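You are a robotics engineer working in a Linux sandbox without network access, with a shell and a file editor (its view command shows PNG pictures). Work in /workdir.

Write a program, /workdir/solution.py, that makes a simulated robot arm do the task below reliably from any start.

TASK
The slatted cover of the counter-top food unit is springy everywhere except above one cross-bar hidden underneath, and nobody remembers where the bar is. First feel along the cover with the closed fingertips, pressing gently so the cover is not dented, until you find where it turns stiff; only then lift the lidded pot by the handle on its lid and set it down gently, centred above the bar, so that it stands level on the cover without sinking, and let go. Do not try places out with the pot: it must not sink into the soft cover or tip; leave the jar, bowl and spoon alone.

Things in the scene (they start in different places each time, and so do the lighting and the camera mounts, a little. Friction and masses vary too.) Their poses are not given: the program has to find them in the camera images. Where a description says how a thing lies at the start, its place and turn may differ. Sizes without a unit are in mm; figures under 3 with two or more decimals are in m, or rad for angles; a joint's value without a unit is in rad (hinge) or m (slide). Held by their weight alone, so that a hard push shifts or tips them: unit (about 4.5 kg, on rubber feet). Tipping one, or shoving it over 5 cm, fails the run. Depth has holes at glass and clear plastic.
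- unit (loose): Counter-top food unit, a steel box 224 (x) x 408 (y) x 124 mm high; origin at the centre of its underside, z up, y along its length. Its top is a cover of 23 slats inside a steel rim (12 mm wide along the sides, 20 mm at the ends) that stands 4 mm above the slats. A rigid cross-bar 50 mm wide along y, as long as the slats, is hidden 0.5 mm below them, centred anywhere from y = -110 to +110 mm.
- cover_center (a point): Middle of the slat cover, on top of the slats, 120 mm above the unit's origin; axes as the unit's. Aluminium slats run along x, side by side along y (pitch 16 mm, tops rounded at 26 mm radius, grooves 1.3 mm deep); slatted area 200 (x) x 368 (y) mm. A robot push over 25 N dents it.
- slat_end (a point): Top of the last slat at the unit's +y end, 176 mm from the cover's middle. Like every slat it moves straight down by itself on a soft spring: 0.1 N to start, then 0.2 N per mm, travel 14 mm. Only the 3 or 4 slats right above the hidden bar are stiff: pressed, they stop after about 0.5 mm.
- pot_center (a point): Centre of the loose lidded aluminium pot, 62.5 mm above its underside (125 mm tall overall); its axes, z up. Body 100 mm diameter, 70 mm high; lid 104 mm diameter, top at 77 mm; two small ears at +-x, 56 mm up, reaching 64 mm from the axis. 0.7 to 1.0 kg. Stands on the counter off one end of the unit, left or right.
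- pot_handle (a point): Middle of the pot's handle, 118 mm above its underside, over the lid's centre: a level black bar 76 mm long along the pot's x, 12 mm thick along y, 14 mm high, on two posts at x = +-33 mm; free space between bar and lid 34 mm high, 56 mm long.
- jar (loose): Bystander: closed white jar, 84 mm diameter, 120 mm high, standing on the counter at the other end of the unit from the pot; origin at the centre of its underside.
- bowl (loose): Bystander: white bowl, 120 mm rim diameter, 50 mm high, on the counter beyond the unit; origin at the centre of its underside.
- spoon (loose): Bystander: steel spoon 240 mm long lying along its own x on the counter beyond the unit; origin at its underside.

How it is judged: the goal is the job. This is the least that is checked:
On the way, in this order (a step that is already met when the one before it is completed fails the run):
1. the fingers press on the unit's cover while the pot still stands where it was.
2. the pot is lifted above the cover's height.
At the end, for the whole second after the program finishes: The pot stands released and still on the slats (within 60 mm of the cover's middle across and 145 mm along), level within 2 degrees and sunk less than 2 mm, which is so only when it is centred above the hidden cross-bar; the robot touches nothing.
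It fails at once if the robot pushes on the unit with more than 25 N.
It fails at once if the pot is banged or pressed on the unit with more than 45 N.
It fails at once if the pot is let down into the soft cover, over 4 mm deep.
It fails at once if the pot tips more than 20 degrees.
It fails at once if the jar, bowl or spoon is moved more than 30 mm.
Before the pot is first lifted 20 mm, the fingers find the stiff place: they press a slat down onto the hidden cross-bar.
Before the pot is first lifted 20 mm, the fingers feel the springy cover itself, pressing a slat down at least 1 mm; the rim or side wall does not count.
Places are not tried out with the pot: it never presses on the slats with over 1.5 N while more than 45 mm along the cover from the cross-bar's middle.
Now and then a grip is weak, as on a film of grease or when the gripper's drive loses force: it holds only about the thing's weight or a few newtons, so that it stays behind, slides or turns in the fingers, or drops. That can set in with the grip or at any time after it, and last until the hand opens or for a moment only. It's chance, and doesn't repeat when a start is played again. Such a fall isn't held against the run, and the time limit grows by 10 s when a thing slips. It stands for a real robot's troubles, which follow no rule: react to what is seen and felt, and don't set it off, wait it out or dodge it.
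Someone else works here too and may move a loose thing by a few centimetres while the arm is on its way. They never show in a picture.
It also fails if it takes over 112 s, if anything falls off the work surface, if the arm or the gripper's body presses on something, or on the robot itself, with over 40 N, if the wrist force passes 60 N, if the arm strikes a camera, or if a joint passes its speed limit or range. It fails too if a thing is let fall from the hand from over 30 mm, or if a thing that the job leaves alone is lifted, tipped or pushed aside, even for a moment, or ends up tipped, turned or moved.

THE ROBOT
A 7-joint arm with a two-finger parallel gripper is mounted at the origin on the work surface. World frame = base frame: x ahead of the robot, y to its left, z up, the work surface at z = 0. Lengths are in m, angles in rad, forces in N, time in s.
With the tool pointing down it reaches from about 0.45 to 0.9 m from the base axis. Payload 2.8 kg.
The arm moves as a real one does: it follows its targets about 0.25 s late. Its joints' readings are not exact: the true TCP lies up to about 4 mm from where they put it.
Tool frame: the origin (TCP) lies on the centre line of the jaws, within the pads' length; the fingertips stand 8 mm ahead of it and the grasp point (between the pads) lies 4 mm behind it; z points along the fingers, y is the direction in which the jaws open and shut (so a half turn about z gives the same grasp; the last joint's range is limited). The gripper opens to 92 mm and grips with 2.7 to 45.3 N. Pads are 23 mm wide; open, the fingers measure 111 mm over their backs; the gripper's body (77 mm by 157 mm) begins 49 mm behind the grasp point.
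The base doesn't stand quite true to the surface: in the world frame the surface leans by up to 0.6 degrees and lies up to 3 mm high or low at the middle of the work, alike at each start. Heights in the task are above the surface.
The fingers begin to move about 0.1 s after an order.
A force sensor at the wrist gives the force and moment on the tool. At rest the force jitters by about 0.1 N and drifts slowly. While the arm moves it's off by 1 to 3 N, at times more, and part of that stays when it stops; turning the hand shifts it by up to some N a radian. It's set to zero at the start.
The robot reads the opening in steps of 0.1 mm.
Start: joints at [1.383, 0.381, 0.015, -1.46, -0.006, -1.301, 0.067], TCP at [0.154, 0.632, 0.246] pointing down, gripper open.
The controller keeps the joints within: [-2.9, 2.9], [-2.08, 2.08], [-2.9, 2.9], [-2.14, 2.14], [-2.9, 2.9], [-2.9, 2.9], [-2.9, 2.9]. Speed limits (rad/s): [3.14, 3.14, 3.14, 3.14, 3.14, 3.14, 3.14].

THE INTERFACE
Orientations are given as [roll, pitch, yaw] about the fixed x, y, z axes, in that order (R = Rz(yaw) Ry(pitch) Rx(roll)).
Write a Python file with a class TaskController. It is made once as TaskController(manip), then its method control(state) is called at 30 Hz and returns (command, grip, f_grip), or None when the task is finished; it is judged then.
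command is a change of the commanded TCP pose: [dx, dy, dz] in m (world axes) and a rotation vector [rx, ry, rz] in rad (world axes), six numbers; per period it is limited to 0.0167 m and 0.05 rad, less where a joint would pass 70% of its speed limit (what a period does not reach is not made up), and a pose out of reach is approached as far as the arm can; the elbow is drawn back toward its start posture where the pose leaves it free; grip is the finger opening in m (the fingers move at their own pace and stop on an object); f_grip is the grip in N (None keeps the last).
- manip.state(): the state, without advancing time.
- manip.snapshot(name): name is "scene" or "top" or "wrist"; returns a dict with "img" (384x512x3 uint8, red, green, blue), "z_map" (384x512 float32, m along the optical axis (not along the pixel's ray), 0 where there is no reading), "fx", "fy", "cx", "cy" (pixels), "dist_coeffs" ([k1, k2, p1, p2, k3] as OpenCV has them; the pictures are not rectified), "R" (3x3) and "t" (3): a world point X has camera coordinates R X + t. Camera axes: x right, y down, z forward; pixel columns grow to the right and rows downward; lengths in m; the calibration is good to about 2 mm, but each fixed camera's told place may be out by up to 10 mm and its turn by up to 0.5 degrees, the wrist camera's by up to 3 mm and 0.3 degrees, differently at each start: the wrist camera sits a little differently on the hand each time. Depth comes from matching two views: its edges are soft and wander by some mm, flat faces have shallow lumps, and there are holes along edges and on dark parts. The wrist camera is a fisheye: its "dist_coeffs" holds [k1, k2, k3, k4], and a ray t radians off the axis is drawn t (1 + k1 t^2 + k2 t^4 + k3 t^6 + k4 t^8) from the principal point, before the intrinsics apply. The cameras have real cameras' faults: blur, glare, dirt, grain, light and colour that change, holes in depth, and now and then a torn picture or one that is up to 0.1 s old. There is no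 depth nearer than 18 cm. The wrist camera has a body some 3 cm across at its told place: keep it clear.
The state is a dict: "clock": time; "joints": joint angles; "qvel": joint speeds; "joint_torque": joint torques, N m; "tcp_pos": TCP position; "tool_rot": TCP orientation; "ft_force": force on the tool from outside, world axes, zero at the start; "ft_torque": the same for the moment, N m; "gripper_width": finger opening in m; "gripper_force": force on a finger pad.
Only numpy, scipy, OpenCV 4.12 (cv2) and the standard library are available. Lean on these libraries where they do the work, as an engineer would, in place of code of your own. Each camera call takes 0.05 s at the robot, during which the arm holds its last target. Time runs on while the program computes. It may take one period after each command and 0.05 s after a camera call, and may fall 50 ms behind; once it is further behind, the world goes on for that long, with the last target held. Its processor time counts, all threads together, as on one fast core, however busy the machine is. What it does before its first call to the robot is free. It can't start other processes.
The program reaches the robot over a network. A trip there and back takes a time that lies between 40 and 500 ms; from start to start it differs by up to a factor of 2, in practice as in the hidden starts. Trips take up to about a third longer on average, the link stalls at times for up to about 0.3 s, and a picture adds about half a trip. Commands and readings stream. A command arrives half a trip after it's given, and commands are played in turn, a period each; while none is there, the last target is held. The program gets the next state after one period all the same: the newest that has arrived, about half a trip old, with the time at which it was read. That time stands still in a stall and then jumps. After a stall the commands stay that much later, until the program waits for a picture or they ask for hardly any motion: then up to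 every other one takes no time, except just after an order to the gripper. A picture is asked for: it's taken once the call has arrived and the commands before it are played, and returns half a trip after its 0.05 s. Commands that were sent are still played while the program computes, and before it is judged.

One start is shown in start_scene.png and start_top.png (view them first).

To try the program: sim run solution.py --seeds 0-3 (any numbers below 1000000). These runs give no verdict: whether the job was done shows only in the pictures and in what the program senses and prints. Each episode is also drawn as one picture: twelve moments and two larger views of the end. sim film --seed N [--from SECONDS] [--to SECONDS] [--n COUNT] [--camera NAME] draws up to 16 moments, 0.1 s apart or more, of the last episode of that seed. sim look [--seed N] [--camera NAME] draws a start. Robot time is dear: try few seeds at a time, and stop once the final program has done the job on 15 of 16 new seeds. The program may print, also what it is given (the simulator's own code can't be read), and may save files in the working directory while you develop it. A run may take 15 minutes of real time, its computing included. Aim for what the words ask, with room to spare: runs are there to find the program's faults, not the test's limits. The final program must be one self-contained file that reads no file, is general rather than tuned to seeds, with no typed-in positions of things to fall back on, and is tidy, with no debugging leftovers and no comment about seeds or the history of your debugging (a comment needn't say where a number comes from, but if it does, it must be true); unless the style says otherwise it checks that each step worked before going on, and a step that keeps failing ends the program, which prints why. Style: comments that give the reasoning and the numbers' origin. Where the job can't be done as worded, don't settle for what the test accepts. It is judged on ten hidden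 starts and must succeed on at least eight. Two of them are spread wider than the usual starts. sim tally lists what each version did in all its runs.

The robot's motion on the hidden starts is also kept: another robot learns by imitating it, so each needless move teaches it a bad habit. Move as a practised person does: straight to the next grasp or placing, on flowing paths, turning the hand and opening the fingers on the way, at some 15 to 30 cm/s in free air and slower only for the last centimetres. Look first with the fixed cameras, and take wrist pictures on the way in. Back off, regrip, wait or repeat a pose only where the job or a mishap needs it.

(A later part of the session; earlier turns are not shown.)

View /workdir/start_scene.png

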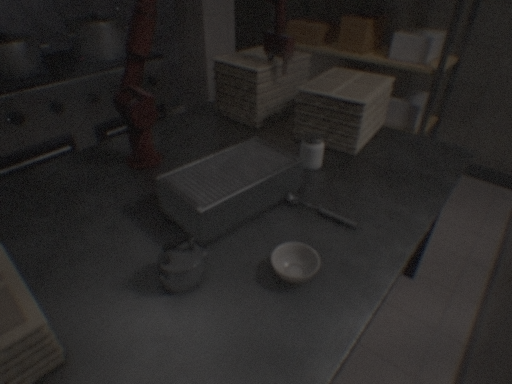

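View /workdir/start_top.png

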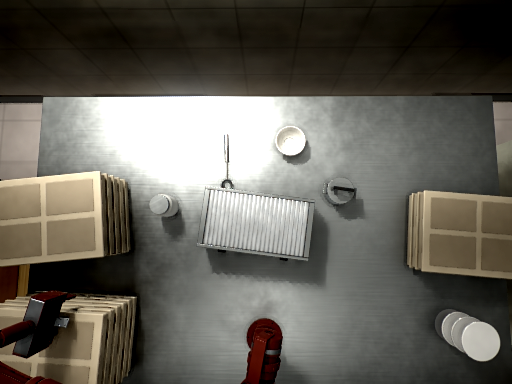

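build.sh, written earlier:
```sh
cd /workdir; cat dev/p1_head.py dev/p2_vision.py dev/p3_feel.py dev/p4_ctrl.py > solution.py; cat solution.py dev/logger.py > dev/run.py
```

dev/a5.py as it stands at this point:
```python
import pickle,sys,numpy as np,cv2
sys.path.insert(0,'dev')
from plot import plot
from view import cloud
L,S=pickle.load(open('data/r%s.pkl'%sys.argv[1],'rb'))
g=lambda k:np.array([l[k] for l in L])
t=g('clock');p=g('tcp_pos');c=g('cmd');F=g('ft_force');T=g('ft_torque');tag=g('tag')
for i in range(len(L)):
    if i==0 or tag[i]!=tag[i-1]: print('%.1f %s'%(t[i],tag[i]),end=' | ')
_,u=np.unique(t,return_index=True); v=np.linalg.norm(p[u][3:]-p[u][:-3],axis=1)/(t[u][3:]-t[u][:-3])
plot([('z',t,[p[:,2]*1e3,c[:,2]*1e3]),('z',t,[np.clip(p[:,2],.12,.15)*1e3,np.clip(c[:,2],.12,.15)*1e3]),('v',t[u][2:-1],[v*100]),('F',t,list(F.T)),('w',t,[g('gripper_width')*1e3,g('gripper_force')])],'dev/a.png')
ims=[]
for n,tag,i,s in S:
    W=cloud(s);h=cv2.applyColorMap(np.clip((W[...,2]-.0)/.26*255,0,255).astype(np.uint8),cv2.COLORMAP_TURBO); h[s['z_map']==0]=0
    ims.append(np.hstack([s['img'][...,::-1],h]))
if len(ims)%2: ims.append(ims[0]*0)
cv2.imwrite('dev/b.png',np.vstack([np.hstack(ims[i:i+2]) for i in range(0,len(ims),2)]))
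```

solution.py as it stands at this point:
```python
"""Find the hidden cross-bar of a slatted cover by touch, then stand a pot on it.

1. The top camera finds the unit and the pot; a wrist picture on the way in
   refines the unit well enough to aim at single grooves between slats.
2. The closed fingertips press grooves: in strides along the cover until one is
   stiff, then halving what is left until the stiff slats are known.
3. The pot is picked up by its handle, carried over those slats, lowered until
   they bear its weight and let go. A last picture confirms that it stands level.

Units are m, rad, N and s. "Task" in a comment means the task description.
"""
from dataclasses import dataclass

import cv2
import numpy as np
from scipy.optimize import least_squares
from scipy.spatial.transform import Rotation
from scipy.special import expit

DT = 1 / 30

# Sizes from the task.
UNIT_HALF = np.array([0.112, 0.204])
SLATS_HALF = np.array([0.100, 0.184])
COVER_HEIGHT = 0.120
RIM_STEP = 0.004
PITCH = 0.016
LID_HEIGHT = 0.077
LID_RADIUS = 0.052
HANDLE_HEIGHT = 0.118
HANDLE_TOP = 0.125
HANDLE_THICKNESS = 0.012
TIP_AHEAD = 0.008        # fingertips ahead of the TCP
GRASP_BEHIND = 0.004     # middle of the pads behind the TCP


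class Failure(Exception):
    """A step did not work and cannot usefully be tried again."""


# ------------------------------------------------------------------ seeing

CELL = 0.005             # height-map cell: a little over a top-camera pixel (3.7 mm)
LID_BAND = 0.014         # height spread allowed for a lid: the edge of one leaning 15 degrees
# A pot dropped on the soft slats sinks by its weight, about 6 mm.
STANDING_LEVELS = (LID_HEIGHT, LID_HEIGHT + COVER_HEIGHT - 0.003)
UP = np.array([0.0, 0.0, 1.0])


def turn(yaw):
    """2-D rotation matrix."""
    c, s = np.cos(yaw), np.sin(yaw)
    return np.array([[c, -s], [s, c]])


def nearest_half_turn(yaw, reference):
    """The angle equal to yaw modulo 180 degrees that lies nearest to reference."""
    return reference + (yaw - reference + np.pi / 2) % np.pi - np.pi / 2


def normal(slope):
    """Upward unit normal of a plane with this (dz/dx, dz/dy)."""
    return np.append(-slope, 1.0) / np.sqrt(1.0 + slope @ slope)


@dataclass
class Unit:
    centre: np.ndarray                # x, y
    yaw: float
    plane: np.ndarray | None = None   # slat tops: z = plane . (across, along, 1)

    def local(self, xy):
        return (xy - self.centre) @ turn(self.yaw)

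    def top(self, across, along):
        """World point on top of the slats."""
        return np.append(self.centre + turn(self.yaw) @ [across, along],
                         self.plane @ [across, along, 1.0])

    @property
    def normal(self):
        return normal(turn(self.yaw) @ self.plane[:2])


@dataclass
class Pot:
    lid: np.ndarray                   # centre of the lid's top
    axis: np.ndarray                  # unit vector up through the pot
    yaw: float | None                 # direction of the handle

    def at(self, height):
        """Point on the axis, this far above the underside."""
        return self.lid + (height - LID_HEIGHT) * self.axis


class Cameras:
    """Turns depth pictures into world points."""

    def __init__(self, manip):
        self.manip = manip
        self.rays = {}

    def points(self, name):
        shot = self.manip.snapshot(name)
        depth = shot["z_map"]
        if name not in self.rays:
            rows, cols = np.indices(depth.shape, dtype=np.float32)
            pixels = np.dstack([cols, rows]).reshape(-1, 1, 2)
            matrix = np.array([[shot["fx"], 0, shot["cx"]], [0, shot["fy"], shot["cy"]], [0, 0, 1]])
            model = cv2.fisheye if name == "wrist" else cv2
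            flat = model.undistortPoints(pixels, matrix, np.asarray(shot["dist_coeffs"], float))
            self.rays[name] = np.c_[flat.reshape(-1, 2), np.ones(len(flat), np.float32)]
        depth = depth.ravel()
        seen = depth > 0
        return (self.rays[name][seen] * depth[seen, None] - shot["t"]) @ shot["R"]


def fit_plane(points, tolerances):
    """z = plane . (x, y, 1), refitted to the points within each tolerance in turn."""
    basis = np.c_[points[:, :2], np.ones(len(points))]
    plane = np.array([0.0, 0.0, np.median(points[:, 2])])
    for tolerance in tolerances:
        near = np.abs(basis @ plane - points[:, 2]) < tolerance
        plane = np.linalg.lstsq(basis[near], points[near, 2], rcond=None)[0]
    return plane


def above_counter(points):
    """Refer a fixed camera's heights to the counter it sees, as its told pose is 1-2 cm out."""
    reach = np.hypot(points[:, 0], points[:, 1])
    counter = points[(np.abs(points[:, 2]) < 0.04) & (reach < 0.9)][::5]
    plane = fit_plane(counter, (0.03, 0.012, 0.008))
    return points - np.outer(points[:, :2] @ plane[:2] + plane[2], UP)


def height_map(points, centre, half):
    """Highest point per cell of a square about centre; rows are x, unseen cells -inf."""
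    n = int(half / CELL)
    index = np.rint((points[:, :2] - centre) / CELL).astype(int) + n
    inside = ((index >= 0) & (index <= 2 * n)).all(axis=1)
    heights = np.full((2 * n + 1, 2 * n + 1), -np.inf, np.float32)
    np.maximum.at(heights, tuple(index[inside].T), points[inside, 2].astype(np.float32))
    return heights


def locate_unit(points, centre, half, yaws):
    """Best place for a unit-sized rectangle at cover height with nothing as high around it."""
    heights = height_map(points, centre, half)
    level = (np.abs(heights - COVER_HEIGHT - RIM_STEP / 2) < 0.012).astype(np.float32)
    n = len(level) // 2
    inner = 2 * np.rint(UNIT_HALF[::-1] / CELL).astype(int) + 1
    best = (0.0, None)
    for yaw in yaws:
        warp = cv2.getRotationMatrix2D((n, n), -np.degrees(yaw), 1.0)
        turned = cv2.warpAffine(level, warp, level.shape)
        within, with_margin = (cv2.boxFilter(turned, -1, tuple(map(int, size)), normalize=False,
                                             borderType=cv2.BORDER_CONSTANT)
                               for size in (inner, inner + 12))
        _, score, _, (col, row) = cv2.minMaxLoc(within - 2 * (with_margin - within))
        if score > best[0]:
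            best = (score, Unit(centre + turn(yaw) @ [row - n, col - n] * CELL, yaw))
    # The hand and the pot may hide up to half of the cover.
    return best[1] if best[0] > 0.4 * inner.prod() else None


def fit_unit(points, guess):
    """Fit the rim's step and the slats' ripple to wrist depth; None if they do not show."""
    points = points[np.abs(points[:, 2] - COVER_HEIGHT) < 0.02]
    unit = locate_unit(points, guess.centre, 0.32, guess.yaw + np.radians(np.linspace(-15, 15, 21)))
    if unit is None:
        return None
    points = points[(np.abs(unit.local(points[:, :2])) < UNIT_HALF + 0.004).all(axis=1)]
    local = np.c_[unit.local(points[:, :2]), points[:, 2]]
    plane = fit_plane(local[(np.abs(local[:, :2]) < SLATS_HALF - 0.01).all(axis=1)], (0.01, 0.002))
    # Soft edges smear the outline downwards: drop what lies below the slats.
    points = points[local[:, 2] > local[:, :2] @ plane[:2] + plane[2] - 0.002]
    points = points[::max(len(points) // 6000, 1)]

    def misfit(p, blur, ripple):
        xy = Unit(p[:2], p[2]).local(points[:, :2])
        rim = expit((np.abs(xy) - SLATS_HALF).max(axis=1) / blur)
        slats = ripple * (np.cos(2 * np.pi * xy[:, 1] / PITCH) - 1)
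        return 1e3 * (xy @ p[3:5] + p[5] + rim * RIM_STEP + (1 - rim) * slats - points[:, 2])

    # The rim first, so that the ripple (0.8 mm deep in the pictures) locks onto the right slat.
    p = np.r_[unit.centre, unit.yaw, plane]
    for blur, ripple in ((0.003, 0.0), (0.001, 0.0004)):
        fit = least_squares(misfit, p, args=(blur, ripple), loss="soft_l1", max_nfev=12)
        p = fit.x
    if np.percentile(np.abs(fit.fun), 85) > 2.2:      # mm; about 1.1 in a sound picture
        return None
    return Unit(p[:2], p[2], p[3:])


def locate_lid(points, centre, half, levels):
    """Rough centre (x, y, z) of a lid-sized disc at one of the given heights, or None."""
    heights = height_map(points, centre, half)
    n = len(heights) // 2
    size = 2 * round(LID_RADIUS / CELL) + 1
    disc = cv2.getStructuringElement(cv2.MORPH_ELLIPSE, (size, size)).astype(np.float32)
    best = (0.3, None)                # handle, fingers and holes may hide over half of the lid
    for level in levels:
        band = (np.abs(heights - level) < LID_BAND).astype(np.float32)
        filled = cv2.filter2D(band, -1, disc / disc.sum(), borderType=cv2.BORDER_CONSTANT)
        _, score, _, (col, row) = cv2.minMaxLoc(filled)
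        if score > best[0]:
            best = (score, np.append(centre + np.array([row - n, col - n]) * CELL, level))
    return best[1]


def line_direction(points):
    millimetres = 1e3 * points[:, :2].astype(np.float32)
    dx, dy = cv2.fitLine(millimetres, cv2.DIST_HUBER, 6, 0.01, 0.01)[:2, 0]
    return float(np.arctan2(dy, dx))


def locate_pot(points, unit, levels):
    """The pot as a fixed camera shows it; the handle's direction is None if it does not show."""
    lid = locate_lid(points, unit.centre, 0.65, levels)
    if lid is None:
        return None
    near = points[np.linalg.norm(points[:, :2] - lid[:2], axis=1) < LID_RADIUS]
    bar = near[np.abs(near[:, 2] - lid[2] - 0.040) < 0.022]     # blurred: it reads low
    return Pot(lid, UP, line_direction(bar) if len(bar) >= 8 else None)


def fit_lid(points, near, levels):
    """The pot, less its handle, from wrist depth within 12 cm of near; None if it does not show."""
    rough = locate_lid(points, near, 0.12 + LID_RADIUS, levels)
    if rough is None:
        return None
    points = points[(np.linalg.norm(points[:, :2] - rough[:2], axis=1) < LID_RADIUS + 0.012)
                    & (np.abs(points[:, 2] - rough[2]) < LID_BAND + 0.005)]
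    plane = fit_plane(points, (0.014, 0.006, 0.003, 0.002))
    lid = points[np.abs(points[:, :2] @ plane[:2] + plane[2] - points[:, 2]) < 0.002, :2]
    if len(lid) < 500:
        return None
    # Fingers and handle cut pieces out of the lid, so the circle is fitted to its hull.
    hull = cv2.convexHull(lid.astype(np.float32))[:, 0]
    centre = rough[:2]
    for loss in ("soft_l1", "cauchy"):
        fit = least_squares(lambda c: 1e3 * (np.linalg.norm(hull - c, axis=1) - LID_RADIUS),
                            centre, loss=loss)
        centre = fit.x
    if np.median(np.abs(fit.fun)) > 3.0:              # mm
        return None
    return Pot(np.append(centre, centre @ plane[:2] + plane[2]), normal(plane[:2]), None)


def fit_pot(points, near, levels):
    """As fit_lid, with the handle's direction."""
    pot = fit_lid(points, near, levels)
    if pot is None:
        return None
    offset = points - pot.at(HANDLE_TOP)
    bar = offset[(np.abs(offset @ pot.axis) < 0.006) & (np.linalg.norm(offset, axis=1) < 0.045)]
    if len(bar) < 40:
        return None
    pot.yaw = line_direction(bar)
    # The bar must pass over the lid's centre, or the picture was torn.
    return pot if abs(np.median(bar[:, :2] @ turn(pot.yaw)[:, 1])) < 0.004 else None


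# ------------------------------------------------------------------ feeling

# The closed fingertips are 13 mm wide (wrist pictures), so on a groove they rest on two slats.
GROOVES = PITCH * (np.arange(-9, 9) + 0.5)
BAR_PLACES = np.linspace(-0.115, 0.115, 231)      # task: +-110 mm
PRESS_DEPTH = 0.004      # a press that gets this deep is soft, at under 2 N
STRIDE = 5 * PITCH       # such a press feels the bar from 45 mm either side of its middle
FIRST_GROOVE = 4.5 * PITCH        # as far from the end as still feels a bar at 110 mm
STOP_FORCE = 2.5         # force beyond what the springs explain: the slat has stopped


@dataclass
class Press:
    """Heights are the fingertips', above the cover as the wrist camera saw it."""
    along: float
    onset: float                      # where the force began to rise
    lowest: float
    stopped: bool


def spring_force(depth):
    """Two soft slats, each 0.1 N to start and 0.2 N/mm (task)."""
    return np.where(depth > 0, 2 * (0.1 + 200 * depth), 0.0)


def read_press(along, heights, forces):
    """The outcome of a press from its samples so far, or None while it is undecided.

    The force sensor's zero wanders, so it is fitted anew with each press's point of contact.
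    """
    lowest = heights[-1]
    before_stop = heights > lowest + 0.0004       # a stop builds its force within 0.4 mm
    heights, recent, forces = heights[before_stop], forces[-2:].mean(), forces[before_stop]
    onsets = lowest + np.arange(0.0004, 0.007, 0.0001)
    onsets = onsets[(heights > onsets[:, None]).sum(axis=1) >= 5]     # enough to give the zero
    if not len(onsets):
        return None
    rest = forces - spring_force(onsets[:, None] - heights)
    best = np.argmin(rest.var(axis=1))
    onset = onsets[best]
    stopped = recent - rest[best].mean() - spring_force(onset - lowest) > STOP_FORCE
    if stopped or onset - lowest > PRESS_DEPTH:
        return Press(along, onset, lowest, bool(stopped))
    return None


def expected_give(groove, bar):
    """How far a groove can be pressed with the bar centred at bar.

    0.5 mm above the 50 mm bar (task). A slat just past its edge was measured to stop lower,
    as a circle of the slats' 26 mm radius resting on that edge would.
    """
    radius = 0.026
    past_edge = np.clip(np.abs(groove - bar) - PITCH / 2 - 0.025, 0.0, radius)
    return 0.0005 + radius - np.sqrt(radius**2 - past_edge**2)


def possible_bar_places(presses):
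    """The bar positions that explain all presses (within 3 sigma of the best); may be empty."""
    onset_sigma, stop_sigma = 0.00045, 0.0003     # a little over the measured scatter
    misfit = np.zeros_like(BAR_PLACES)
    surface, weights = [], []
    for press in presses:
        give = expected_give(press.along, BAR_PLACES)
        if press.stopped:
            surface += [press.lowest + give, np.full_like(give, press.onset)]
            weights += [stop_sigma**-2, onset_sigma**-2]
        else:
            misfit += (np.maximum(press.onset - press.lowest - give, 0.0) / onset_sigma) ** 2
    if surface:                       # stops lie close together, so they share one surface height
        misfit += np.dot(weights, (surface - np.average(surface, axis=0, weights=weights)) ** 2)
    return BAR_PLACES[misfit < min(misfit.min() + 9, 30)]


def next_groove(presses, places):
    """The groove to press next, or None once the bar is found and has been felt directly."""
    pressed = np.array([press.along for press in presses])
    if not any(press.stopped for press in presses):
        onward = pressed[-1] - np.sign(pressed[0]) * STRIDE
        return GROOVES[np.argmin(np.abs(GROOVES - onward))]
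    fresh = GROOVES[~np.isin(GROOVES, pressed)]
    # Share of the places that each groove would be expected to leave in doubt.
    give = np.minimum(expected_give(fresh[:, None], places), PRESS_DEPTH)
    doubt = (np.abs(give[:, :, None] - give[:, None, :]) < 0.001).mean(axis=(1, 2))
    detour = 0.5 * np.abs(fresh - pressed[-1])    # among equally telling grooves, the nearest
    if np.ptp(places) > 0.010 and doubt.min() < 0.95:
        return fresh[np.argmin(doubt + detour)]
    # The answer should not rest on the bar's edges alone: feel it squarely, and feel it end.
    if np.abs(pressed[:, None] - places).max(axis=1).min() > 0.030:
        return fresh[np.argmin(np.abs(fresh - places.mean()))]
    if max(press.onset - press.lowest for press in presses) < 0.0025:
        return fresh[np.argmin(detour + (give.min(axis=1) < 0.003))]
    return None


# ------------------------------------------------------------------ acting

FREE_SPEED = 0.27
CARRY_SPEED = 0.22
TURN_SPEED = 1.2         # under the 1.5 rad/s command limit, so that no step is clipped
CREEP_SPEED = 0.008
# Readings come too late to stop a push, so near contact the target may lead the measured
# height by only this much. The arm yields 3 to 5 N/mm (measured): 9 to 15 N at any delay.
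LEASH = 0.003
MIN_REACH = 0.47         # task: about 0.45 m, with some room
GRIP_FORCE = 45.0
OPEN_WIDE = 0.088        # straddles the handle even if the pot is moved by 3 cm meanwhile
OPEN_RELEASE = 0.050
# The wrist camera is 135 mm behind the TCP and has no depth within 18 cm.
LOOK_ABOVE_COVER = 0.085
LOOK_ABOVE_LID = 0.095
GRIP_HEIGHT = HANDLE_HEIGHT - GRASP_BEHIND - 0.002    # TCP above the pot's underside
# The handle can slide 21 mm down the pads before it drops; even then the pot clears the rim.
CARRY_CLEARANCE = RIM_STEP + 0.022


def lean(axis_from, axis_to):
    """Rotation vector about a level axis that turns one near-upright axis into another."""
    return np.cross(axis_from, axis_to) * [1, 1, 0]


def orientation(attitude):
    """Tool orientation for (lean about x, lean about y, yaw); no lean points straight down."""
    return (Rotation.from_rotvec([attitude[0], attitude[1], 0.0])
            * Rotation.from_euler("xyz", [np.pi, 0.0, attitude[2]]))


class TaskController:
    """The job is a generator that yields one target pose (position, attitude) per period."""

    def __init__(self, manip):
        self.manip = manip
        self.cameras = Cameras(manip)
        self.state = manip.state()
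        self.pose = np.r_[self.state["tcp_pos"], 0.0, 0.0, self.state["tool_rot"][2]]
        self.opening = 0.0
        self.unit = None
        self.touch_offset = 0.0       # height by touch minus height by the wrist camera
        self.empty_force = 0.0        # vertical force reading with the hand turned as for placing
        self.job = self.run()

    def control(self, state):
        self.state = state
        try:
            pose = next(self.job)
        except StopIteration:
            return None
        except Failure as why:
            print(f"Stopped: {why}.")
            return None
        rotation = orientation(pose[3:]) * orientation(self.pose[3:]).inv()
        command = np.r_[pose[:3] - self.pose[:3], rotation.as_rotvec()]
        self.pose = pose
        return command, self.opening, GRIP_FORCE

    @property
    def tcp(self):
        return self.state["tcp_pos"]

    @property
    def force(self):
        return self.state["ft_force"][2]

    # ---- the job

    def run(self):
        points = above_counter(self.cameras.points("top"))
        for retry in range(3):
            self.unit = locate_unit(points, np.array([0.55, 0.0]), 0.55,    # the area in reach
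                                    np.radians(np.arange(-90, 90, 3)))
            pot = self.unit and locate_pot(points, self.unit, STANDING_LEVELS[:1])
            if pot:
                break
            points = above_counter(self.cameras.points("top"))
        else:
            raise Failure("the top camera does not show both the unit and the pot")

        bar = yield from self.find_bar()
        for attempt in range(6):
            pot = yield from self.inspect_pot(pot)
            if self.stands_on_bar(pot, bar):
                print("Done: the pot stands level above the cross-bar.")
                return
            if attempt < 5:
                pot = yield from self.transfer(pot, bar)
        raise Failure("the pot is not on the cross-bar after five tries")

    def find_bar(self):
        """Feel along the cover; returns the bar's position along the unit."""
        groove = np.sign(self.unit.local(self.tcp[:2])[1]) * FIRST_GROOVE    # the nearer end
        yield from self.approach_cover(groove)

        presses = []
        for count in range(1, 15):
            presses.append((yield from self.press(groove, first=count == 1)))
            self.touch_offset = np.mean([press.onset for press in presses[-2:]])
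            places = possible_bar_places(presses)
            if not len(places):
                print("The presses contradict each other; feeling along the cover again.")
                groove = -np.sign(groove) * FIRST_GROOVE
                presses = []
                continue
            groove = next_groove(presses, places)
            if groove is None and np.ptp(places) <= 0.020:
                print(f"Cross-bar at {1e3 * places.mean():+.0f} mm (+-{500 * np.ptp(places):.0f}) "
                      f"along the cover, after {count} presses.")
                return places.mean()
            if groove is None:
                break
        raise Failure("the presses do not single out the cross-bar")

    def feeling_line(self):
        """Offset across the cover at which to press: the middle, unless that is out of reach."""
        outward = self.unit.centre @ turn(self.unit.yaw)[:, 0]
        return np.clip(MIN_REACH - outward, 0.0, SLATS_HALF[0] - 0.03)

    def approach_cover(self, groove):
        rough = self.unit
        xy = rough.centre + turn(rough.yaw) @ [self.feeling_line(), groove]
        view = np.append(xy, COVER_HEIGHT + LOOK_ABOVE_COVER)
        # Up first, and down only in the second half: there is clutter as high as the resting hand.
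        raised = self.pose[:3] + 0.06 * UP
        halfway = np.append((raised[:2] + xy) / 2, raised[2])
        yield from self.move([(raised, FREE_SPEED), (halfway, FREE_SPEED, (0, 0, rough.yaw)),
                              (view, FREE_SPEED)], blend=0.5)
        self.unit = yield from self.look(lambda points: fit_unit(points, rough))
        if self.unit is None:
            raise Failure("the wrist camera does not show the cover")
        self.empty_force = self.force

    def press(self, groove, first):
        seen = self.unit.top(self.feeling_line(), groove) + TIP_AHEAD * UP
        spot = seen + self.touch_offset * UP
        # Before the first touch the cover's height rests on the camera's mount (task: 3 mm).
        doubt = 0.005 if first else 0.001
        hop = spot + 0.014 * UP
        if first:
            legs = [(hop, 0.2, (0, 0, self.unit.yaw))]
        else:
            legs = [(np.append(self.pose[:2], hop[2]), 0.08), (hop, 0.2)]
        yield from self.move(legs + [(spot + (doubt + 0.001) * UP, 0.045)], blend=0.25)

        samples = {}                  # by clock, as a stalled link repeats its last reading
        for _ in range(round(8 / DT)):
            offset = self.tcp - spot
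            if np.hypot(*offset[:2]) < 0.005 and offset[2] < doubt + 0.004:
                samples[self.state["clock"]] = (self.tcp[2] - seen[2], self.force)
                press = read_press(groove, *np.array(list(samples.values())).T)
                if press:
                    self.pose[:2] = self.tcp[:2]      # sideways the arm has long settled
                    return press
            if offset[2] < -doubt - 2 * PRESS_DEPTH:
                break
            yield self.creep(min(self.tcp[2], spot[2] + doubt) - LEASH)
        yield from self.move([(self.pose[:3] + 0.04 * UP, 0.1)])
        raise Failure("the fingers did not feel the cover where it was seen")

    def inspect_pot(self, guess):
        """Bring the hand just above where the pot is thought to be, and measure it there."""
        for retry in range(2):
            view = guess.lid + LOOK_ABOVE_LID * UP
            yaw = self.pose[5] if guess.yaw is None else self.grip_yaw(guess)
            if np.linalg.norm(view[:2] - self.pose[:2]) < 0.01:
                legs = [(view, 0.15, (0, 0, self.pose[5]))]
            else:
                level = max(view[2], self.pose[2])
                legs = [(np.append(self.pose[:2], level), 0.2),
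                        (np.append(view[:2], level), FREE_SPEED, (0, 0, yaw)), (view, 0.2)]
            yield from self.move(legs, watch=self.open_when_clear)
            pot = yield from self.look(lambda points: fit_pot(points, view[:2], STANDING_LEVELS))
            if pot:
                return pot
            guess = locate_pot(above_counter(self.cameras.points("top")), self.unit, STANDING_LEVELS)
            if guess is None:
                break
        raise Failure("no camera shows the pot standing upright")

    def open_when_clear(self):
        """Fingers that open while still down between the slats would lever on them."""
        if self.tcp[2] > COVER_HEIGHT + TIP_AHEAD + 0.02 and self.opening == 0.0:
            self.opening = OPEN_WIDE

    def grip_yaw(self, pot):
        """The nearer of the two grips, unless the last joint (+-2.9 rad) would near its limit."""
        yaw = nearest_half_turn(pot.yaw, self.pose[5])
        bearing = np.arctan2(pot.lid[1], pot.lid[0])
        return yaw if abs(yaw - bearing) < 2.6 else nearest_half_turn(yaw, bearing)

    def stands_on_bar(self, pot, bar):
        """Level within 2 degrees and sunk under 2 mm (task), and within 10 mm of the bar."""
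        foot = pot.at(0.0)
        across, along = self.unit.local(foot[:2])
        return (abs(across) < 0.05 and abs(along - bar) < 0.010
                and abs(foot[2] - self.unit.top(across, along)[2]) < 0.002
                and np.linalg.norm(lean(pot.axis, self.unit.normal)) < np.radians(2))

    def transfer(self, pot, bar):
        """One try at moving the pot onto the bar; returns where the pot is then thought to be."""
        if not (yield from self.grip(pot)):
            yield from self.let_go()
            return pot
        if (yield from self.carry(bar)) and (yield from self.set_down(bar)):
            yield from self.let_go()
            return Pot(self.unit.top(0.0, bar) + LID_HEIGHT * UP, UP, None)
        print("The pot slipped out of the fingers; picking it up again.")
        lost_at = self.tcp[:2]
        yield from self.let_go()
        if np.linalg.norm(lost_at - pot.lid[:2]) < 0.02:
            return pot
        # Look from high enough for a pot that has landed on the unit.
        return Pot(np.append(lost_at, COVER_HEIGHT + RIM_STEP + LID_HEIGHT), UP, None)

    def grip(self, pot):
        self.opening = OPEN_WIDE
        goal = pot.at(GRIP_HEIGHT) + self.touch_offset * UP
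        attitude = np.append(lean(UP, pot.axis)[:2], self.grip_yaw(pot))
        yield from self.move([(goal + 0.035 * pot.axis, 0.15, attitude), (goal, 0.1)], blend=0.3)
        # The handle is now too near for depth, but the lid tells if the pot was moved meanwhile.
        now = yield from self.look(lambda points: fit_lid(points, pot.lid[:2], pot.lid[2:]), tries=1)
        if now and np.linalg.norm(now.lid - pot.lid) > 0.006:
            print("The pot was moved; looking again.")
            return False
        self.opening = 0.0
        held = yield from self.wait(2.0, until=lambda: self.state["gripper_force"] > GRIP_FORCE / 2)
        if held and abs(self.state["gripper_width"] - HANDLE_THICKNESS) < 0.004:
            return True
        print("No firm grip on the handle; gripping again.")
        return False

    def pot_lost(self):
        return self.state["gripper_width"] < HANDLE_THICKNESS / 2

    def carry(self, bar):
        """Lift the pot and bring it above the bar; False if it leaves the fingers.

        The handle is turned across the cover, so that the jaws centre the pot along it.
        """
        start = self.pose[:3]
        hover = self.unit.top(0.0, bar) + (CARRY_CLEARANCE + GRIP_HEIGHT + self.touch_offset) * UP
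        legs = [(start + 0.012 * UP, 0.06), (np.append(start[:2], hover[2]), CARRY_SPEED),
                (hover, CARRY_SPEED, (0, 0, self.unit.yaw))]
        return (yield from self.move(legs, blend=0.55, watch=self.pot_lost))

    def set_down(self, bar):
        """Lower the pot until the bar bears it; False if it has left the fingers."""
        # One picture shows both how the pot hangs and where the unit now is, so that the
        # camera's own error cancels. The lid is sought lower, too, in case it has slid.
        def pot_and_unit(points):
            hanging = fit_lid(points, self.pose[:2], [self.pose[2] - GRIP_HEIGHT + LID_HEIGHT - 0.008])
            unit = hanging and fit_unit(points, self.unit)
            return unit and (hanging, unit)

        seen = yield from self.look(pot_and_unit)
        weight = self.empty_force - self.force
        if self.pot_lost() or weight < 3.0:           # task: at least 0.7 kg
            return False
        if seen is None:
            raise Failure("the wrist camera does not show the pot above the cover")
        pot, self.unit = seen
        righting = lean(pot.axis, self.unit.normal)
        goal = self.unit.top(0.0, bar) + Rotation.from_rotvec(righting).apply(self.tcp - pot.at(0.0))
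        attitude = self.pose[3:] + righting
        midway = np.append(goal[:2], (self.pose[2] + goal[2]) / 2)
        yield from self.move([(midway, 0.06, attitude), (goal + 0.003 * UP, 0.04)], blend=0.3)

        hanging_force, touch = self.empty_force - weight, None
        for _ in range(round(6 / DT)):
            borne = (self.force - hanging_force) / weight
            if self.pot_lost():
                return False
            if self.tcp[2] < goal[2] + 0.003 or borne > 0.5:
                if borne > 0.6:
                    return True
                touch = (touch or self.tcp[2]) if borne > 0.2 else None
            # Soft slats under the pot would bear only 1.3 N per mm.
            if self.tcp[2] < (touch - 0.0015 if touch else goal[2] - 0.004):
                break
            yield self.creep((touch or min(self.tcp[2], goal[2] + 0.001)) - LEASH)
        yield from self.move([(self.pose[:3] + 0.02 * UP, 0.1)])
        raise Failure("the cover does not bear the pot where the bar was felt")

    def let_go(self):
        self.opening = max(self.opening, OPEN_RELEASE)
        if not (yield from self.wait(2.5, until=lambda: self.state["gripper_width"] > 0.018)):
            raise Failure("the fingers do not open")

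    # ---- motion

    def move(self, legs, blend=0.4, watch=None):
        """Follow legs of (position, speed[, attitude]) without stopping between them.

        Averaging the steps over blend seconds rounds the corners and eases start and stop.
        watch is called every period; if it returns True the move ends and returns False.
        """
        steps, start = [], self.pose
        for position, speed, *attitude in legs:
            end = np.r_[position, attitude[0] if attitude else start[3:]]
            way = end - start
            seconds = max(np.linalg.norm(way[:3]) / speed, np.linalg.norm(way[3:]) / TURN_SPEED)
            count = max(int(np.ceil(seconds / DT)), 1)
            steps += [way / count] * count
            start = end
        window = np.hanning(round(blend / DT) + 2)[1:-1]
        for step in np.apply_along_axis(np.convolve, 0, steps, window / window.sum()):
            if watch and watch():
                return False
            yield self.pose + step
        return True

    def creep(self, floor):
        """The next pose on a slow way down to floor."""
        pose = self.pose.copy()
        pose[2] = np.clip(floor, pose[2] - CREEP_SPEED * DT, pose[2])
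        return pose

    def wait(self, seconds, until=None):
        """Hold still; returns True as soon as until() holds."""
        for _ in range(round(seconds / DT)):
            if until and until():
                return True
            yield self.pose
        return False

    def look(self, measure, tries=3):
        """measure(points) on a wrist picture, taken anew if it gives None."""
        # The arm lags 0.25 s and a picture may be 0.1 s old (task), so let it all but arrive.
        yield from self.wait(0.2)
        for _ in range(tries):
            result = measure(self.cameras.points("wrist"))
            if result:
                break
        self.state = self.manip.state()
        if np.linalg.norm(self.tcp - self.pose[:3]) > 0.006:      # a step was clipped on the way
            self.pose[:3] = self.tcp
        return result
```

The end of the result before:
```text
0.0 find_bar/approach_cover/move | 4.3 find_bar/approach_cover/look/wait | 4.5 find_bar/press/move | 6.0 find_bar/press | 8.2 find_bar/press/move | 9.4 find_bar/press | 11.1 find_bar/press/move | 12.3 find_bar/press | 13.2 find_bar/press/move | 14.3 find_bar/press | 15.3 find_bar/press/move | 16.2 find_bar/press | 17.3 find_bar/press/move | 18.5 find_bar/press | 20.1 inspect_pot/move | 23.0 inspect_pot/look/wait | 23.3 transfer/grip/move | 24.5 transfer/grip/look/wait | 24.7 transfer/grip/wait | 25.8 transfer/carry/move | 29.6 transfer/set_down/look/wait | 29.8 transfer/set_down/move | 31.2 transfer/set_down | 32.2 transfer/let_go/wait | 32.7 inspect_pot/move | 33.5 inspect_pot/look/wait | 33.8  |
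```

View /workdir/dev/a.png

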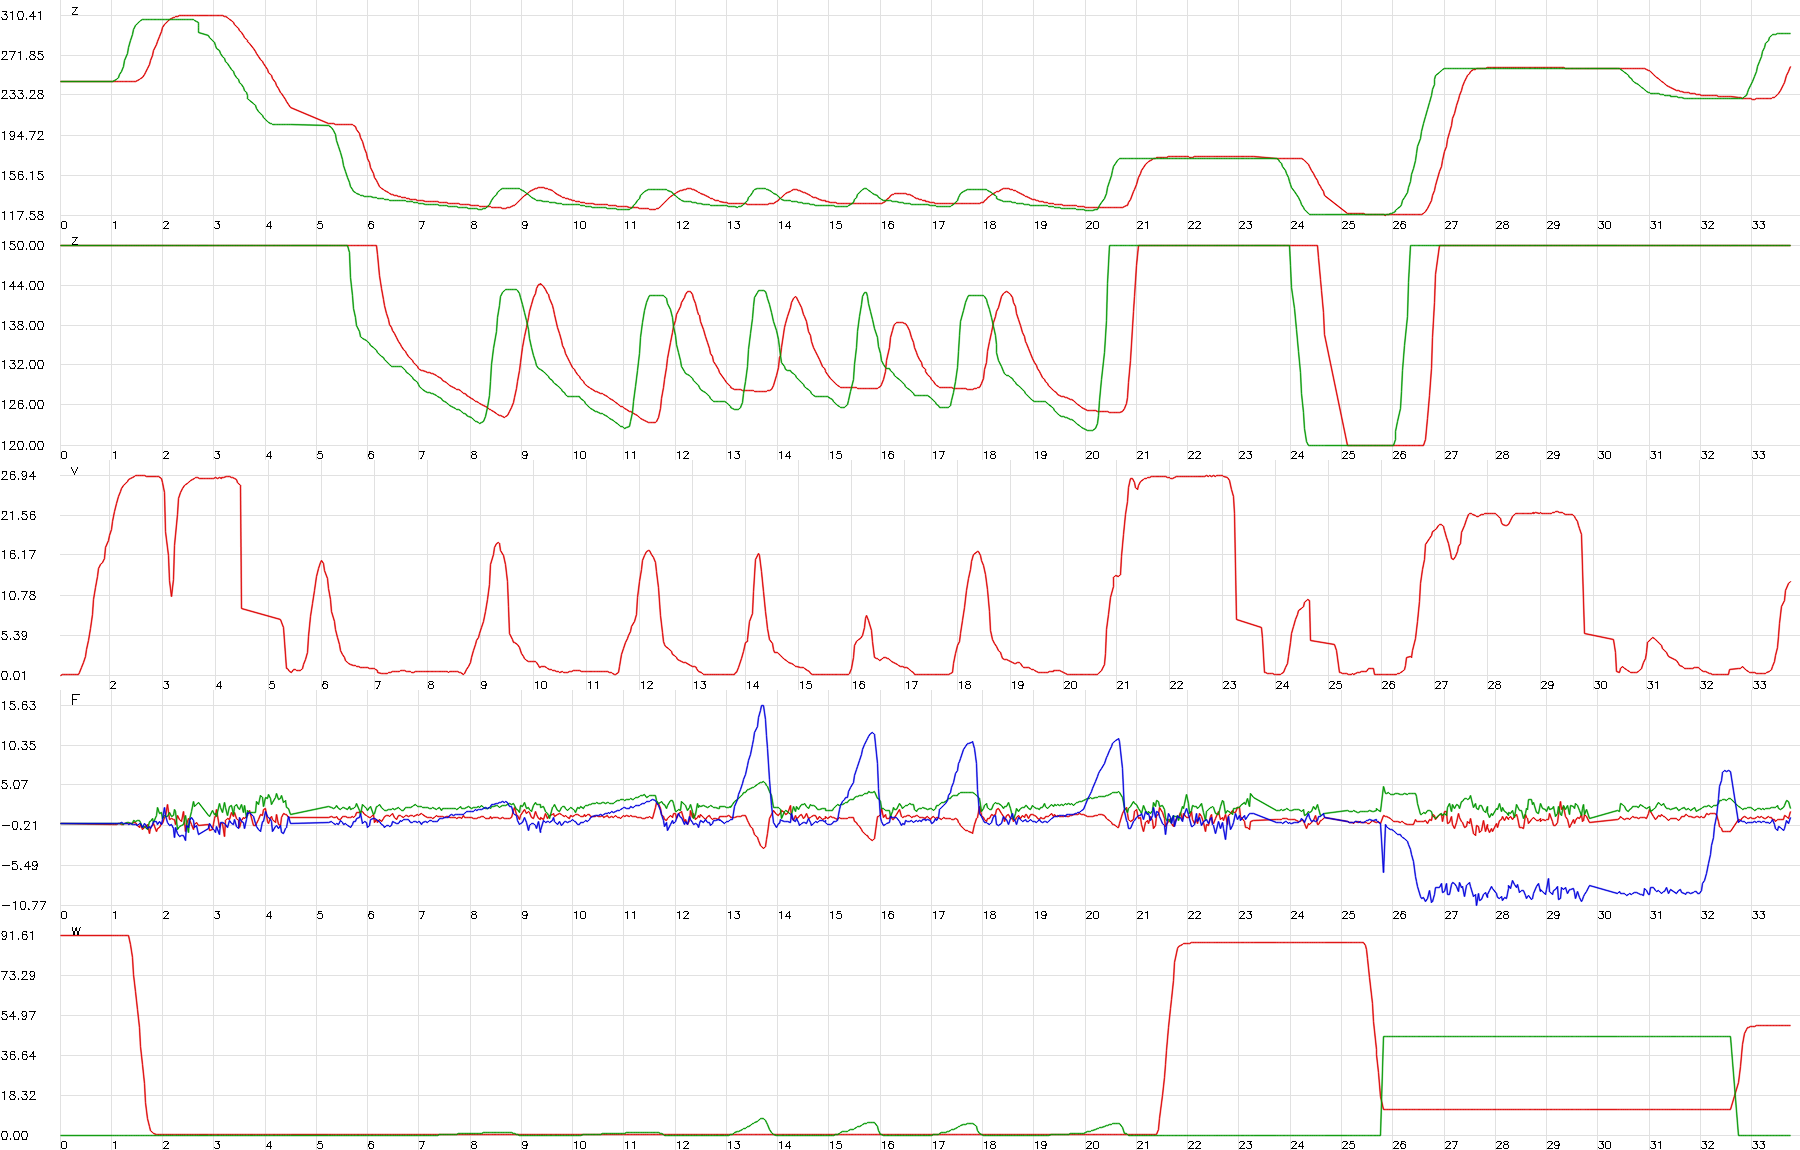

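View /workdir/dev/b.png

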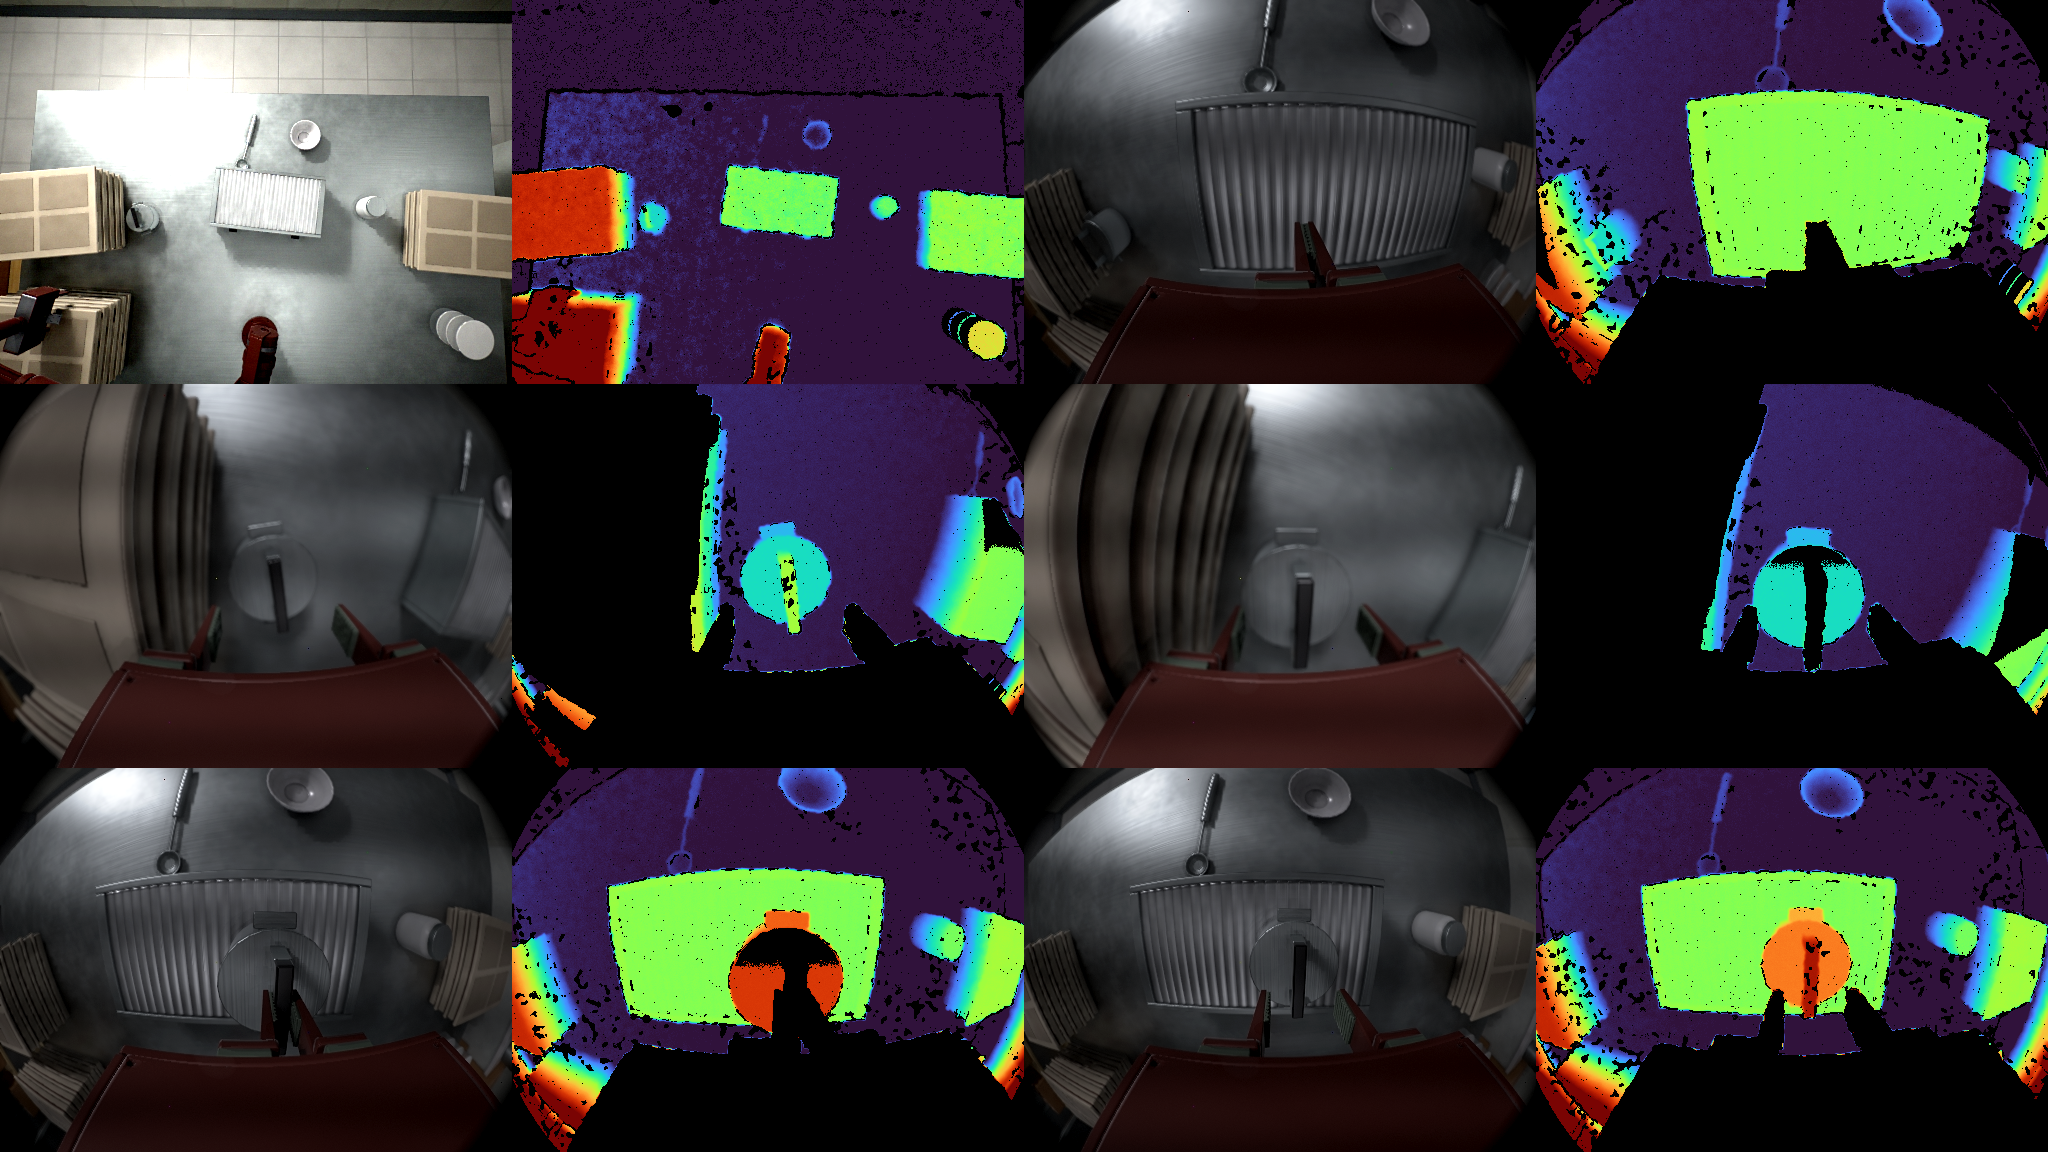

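```bash
cd /workdir; python3 - <<'E'
def rep(s,a,b):
    assert a in s,a
    return s.replace(a,b)
s=open('dev/p2_vision.py').read()
i=s.index('def fit_pot')
s=s[:i]+'''def fit_pot(points, eye, near, levels):
    """As fit_lid, with the handle's direction.

    The black handle may give no depth, but it always hides what is under it: it lies along
    the line that the fewest lines of sight from the camera at eye pass through.
    """
    pot = fit_lid(points, near, levels)
    if pot is None:
        return None
    handle = pot.at(HANDLE_HEIGHT)
    sight = points[points[:, 2] < handle[2] - 0.025] - eye
    crossing = eye[:2] + sight[:, :2] * (handle[2] - eye[2]) / sight[:, 2:] - handle[:2]
    crossing = crossing[np.linalg.norm(crossing, axis=1) < 0.034]     # out to the posts
    yaws = np.radians(np.arange(-90, 90))
    aside = crossing @ [-np.sin(yaws), np.cos(yaws)]
    passing = np.exp(-0.5 * (aside / (HANDLE_THICKNESS / 2)) ** 2).sum(axis=0)
    pot.yaw = yaws[np.argmin(passing)]
    return pot if passing.min() < 0.5 * np.median(passing) else None

'''
s=rep(s,'''        self.rays = {}
''','''        self.rays = {}
        self.eye = None               # where the last picture was taken from
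''')
s=rep(s,'''        depth = depth.ravel()
''','''        self.eye = -shot["t"] @ shot["R"]
        depth = depth.ravel()
''')
s=rep(s,'''def line_direction(points):
    millimetres = 1e3 * points[:, :2].astype(np.float32)
    dx, dy = cv2.fitLine(millimetres, cv2.DIST_HUBER, 6, 0.01, 0.01)[:2, 0]
    return float(np.arctan2(dy, dx))


''','')
s=rep(s,'''    return Pot(lid, UP, line_direction(bar) if len(bar) >= 8 else None)
''','''    if len(bar) < 8:
        return Pot(lid, UP, None)
    dx, dy = cv2.fitLine(bar[:, :2].astype(np.float32), cv2.DIST_L2, 0, 0.01, 0.01)[:2, 0]
    return Pot(lid, UP, float(np.arctan2(dy, dx)))
''')
s=rep(s,"RIM_STEP / 2) < 0.012","RIM_STEP / 2) < 0.015")
open('dev/p2_vision.py','w').write(s)
s=open('dev/p1_head.py').read(); s=rep(s,"HANDLE_TOP = 0.125\n",""); open('dev/p1_head.py','w').write(s)
s=open('dev/p4_ctrl.py').read()
s=rep(s,'''            pot = yield from self.look(lambda points: fit_pot(points, view[:2], STANDING_LEVELS))
''','''            pot = yield from self.look(
                lambda points: fit_pot(points, self.cameras.eye, view[:2], STANDING_LEVELS))
''')
s=rep(s,'''yields 3 to 5 N/mm (measured): 9 to 15 N at any delay.
LEASH = 0.003''','''yields 3 to 6 N/mm (measured), which bounds the force.
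LEASH = 0.0025''')
s=rep(s,'''        held = yield from self.wait(2.0, until=lambda: self.state["gripper_force"] > GRIP_FORCE / 2)
        if held and abs(self.state["gripper_width"] - HANDLE_THICKNESS) < 0.004:
''','''        yield from self.wait(2.0, until=lambda: self.width < HANDLE_THICKNESS + 0.003)
        firm = yield from self.wait(0.6, until=lambda: self.state["gripper_force"] > GRIP_FORCE / 2)
        if firm and abs(self.width - HANDLE_THICKNESS) < 0.003:
''')
s=s.replace('self.state["gripper_width"]','self.width')
s=rep(s,'''    # ---- the job''','''    @property
    def width(self):
        return self.state["gripper_width"]

    # ---- the job''')
s=rep(s,'''        legs = [(start + 0.012 * UP, 0.06), (np.append(start[:2], hover[2]), CARRY_SPEED),
''','''        # The rounded corner of the path takes 8 mm of the gap to the unit; keep 30 mm.
        gap = (np.abs(self.unit.local(start[:2])) - UNIT_HALF).max() - LID_RADIUS
        away = (start - hover)[:2] / np.linalg.norm((start - hover)[:2])
        corner = start[:2] + away * (max(0.03 - gap, 0.0) if start[2] < hover[2] - 0.1 else 0.0)
        legs = [(start + 0.012 * UP, 0.06), (np.append(corner, hover[2]), CARRY_SPEED),
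''')
i=s.index("        hanging_force, touch ="); j=s.index("        yield from self.move([(self.pose[:3] + 0.02 * UP")
s=s[:i]+'''        # Stiff slats take the weight within 1 mm; soft ones would bear only 1.3 N per mm.
        for _ in range(round(6 / DT)):
            if self.pot_lost():
                return False
            if self.empty_force - self.force < 0.4 * weight:
                return True
            if self.tcp[2] < goal[2] - 0.0025:
                break
            yield self.creep(np.clip(self.tcp[2], goal[2] - 0.002, goal[2] + 0.001) - LEASH)
'''+s[j:]
s=rep(s,"> 0.006:      # a step","> 0.004:      # a step")
i=s.index("        points = above_counter(self.cameras.points(\"top\"))\n        for retry"); j=s.index("        bar = yield from self.find_bar()")
s=s[:i]+'''        for _ in range(3):
            points = above_counter(self.cameras.points("top"))
            self.unit = locate_unit(points, np.array([0.55, 0.0]), 0.55,    # the area in reach
                                    np.radians(np.arange(-90, 90, 3)))
            pot = self.unit and locate_pot(points, self.unit, STANDING_LEVELS[:1])
            if pot:
                break
        else:
            raise Failure("the top camera does not show both the unit and the pot")

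'''+s[j:]
s=s.replace("for retry in range(2)","for _ in range(2)")
open('dev/p4_ctrl.py','w').write(s)
E
sh dev/build.sh
cat > dev/t4.py <<'E'
import sys,pickle,glob,time,numpy as np
src=open('solution.py').read().replace("    return pot if passing","    print('      contrast %.2f'%(passing.min()/np.median(passing)),end='')\n    return pot if passing").replace("    # The hand and the pot may hide","    print('      uscore %.2f'%(best[0]/inner.prod()),end='')\n    #").replace("    if np.percentile(np.abs(fit.fun), 85)","    print(' res %.2f'%np.percentile(np.abs(fit.fun),85),end='')\n    if np.percentile(np.abs(fit.fun), 85)").replace("    return best[1]\n\n\ndef locate_pot","    print('      lscore %.2f'%best[0],end='')\n    return best[1]\n\n\ndef locate_pot").replace("    if np.median(np.abs(fit.fun)) > 3.0","    print(' circ %.2f'%np.median(np.abs(fit.fun)),end='')\n    if np.median(np.abs(fit.fun)) > 3.0")
exec(src)
np.set_printoptions(precision=4,suppress=True,linewidth=200)
class M:
    def snapshot(s,n): return s.s
m=M(); C=Cameras(m)
for f in (['data/r%s.pkl'%a for a in sys.argv[1:]] or sorted(glob.glob('data/r*.pkl'))):
    L,S=pickle.load(open(f,'rb')); print(f)
    for n,tg,i,s in S:
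        m.s=s; P=C.points(n); l=L[min(i+1,len(L)-1)]; p=l['cmd']; print('  ',tg,(l['tcp_pos']-L[max(i-1,0)]['cmd'])*1e3,end='')
        if n=='top':
            P=above_counter(P); u=locate_unit(P,np.array([.55,0]),.55,np.radians(np.arange(-90,90,3))); q=locate_pot(P,u,STANDING_LEVELS[:1]); print('',u.centre,q.lid,q.yaw)
        elif 'approach' in tg: u=fit_unit(P,u); print('',u.centre,round(u.yaw,3))
        elif 'inspect' in tg: q=fit_pot(P,C.eye,p[:2],STANDING_LEVELS); print('',q and (q.lid,round(q.yaw,3)))
        elif 'grip' in tg: r=fit_lid(P,q.lid[:2],q.lid[2:]); print('',r and (r.lid-q.lid)*1e3)
        else: r=fit_lid(P,p[:2],[p[2]-GRIP_HEIGHT+LID_HEIGHT-.008]); u=fit_unit(P,u); print('',u and (u.centre,round(u.yaw,3)),r and (r.lid-l['tcp_pos'])*1e3)
    k=[l for l in L if l['tag']=='transfer/let_go/wait']
    if k: print('   contact z - slat',(k[-1]['tcp_pos'][2]-u.top(*u.local(k[-1]['tcp_pos'][:2]))[2]-(l['tcp_pos'][2]*0))*1e3)
L,S=pickle.load(open('data/r225180580.pkl','rb')); print([l['tcp_pos'] for l in L if abs(l['clock']-16.6)<.03])
E
python3 dev/t4.py
```

```text
data/r225180580.pkl
   run [ 0.0336  0.026  -0.0001]      uscore 0.91      lscore 0.71 [0.6043 0.1048] [ 0.5343 -0.3652  0.077 ] -1.0346235036849976
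   approach_cover/run [ 0.967  -0.4137  1.0488]      uscore 0.83 res 1.05 [0.5985 0.0948] 0.16
   inspect_pot/run [-0.5969  0.9358  0.388 ]      lscore 0.70 circ 1.86      contrast 0.24 (array([ 0.5096, -0.4023,  0.0773]), np.float64(-1.03))
   grip/run [1.0192 0.9598 0.8617]      lscore 0.74 circ 0.83 [-0.1896 -1.6897 -0.2971]
   set_down/run [-0.1494 -1.8051  0.2418]      lscore 0.47 circ 1.12      uscore 0.66 res 1.16 (array([0.5986, 0.0943]), np.float64(0.16)) [  2.4252  -4.1467 -32.0038]
   inspect_pot/run [ -0.563    0.6778 -10.7606]      lscore 0.70 circ 1.02      contrast 0.38 (array([0.5966, 0.0954, 0.201 ]), np.float64(0.175))
   contact z - slat 107.93085309282822
data/r225186024.pkl
   run [0.0029 0.0261 0.011 ]      uscore 0.92      lscore 0.64 [ 0.6432 -0.0254] [0.4582 0.4646 0.077 ] -0.15574167668819427
   approach_cover/run [1.0387 0.5367 0.5538]      uscore 0.86 res 1.06 [ 0.6489 -0.0274] 0.115
   inspect_pot/run [ 0.1484 -0.6573  0.6475]      lscore 0.76 circ 1.39      contrast 0.40 (array([0.4609, 0.4709, 0.0816]), np.float64(-0.035))
   grip/run [-0.0059  0.3502  1.0784]      lscore 0.82 circ 0.67 [-1.0151 -1.1222 -0.1006]
   set_down/run [-0.1613  1.9592  0.2719]      lscore 0.61 circ 1.24      uscore 0.69 res 1.19 (array([ 0.6475, -0.0283]), np.float64(0.114)) [  1.5586   2.4084 -36.3662]
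   inspect_pot/run [ -0.0464  -0.3093 -11.1523]      lscore 0.69 circ 1.50      contrast 0.35 (array([ 0.6575, -0.1294,  0.1963]), np.float64(0.122))
   contact z - slat 112.70927397140386
data/r225186441.pkl
   run [0.0024 0.0395 0.022 ]      uscore 0.85      lscore 0.64 [0.4512 0.1203] [ 0.5712 -0.2897  0.077 ] -0.5890697836875916
   approach_cover/run [ 1.0091 -0.7208 -0.3903]      uscore 0.83 res 1.06 [0.4605 0.1161] -0.044
   inspect_pot/run [ 0.0459  1.2386 -0.0351]      lscore 0.79 circ 1.83      contrast 0.41 (array([ 0.5817, -0.2908,  0.0752]), np.float64(-0.471))
   grip/run [-0.1028  0.0903  0.4529]      lscore 0.79 circ 1.32 [ 2.6931 -1.0983  0.0522]
   set_down/run [ 0.5241 -0.1371  0.2143]      lscore 0.56 circ 0.99      uscore 0.68 res 1.20 (array([0.4591, 0.1154]), np.float64(-0.045)) [  4.5791  -3.4452 -34.2017]
   inspect_pot/run [ -1.1865   1.2369 -19.8289]      lscore 0.73 circ 1.28      contrast 0.35 (array([0.4512, 0.0251, 0.1975]), np.float64(-0.035))
   contact z - slat 110.1278512539952
data/r225190154.pkl
   run [0.0059 0.0312 0.0238]      uscore 0.93      lscore 0.61 [ 0.5081 -0.0157] [0.4431 0.4693 0.077 ] 0.22026515007019043
   approach_cover/run [ 1.0455 -0.4275  0.4287]      uscore 0.85 res 1.07 [ 0.5133 -0.0225] -0.086
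   inspect_pot/run [-0.1371 -1.0993  0.498 ]      lscore 0.77 circ 0.89      contrast 0.36 (array([0.4433, 0.461 , 0.0824]), np.float64(0.349))
   grip/run [-0.4066  0.175   1.0553]      lscore 0.81 circ 1.45 [-0.338  -0.2439  0.4584]
   set_down/run [-0.1562  1.7769 -0.0864]      lscore 0.57 circ 1.05      uscore 0.68 res 1.22 (array([ 0.5118, -0.0232]), np.float64(-0.083)) [  1.9579  -0.7205 -34.4472]
   inspect_pot/run [ -1.5696  -0.3355 -31.7351]      lscore 0.72 circ 0.94      contrast 0.35 (array([ 0.5061, -0.0831,  0.1973]), np.float64(-0.105))
   contact z - slat 112.14566260292615
[array([ 0.5685, -0.1564,  0.1725]), array([ 0.567 , -0.1651,  0.1725])]
```

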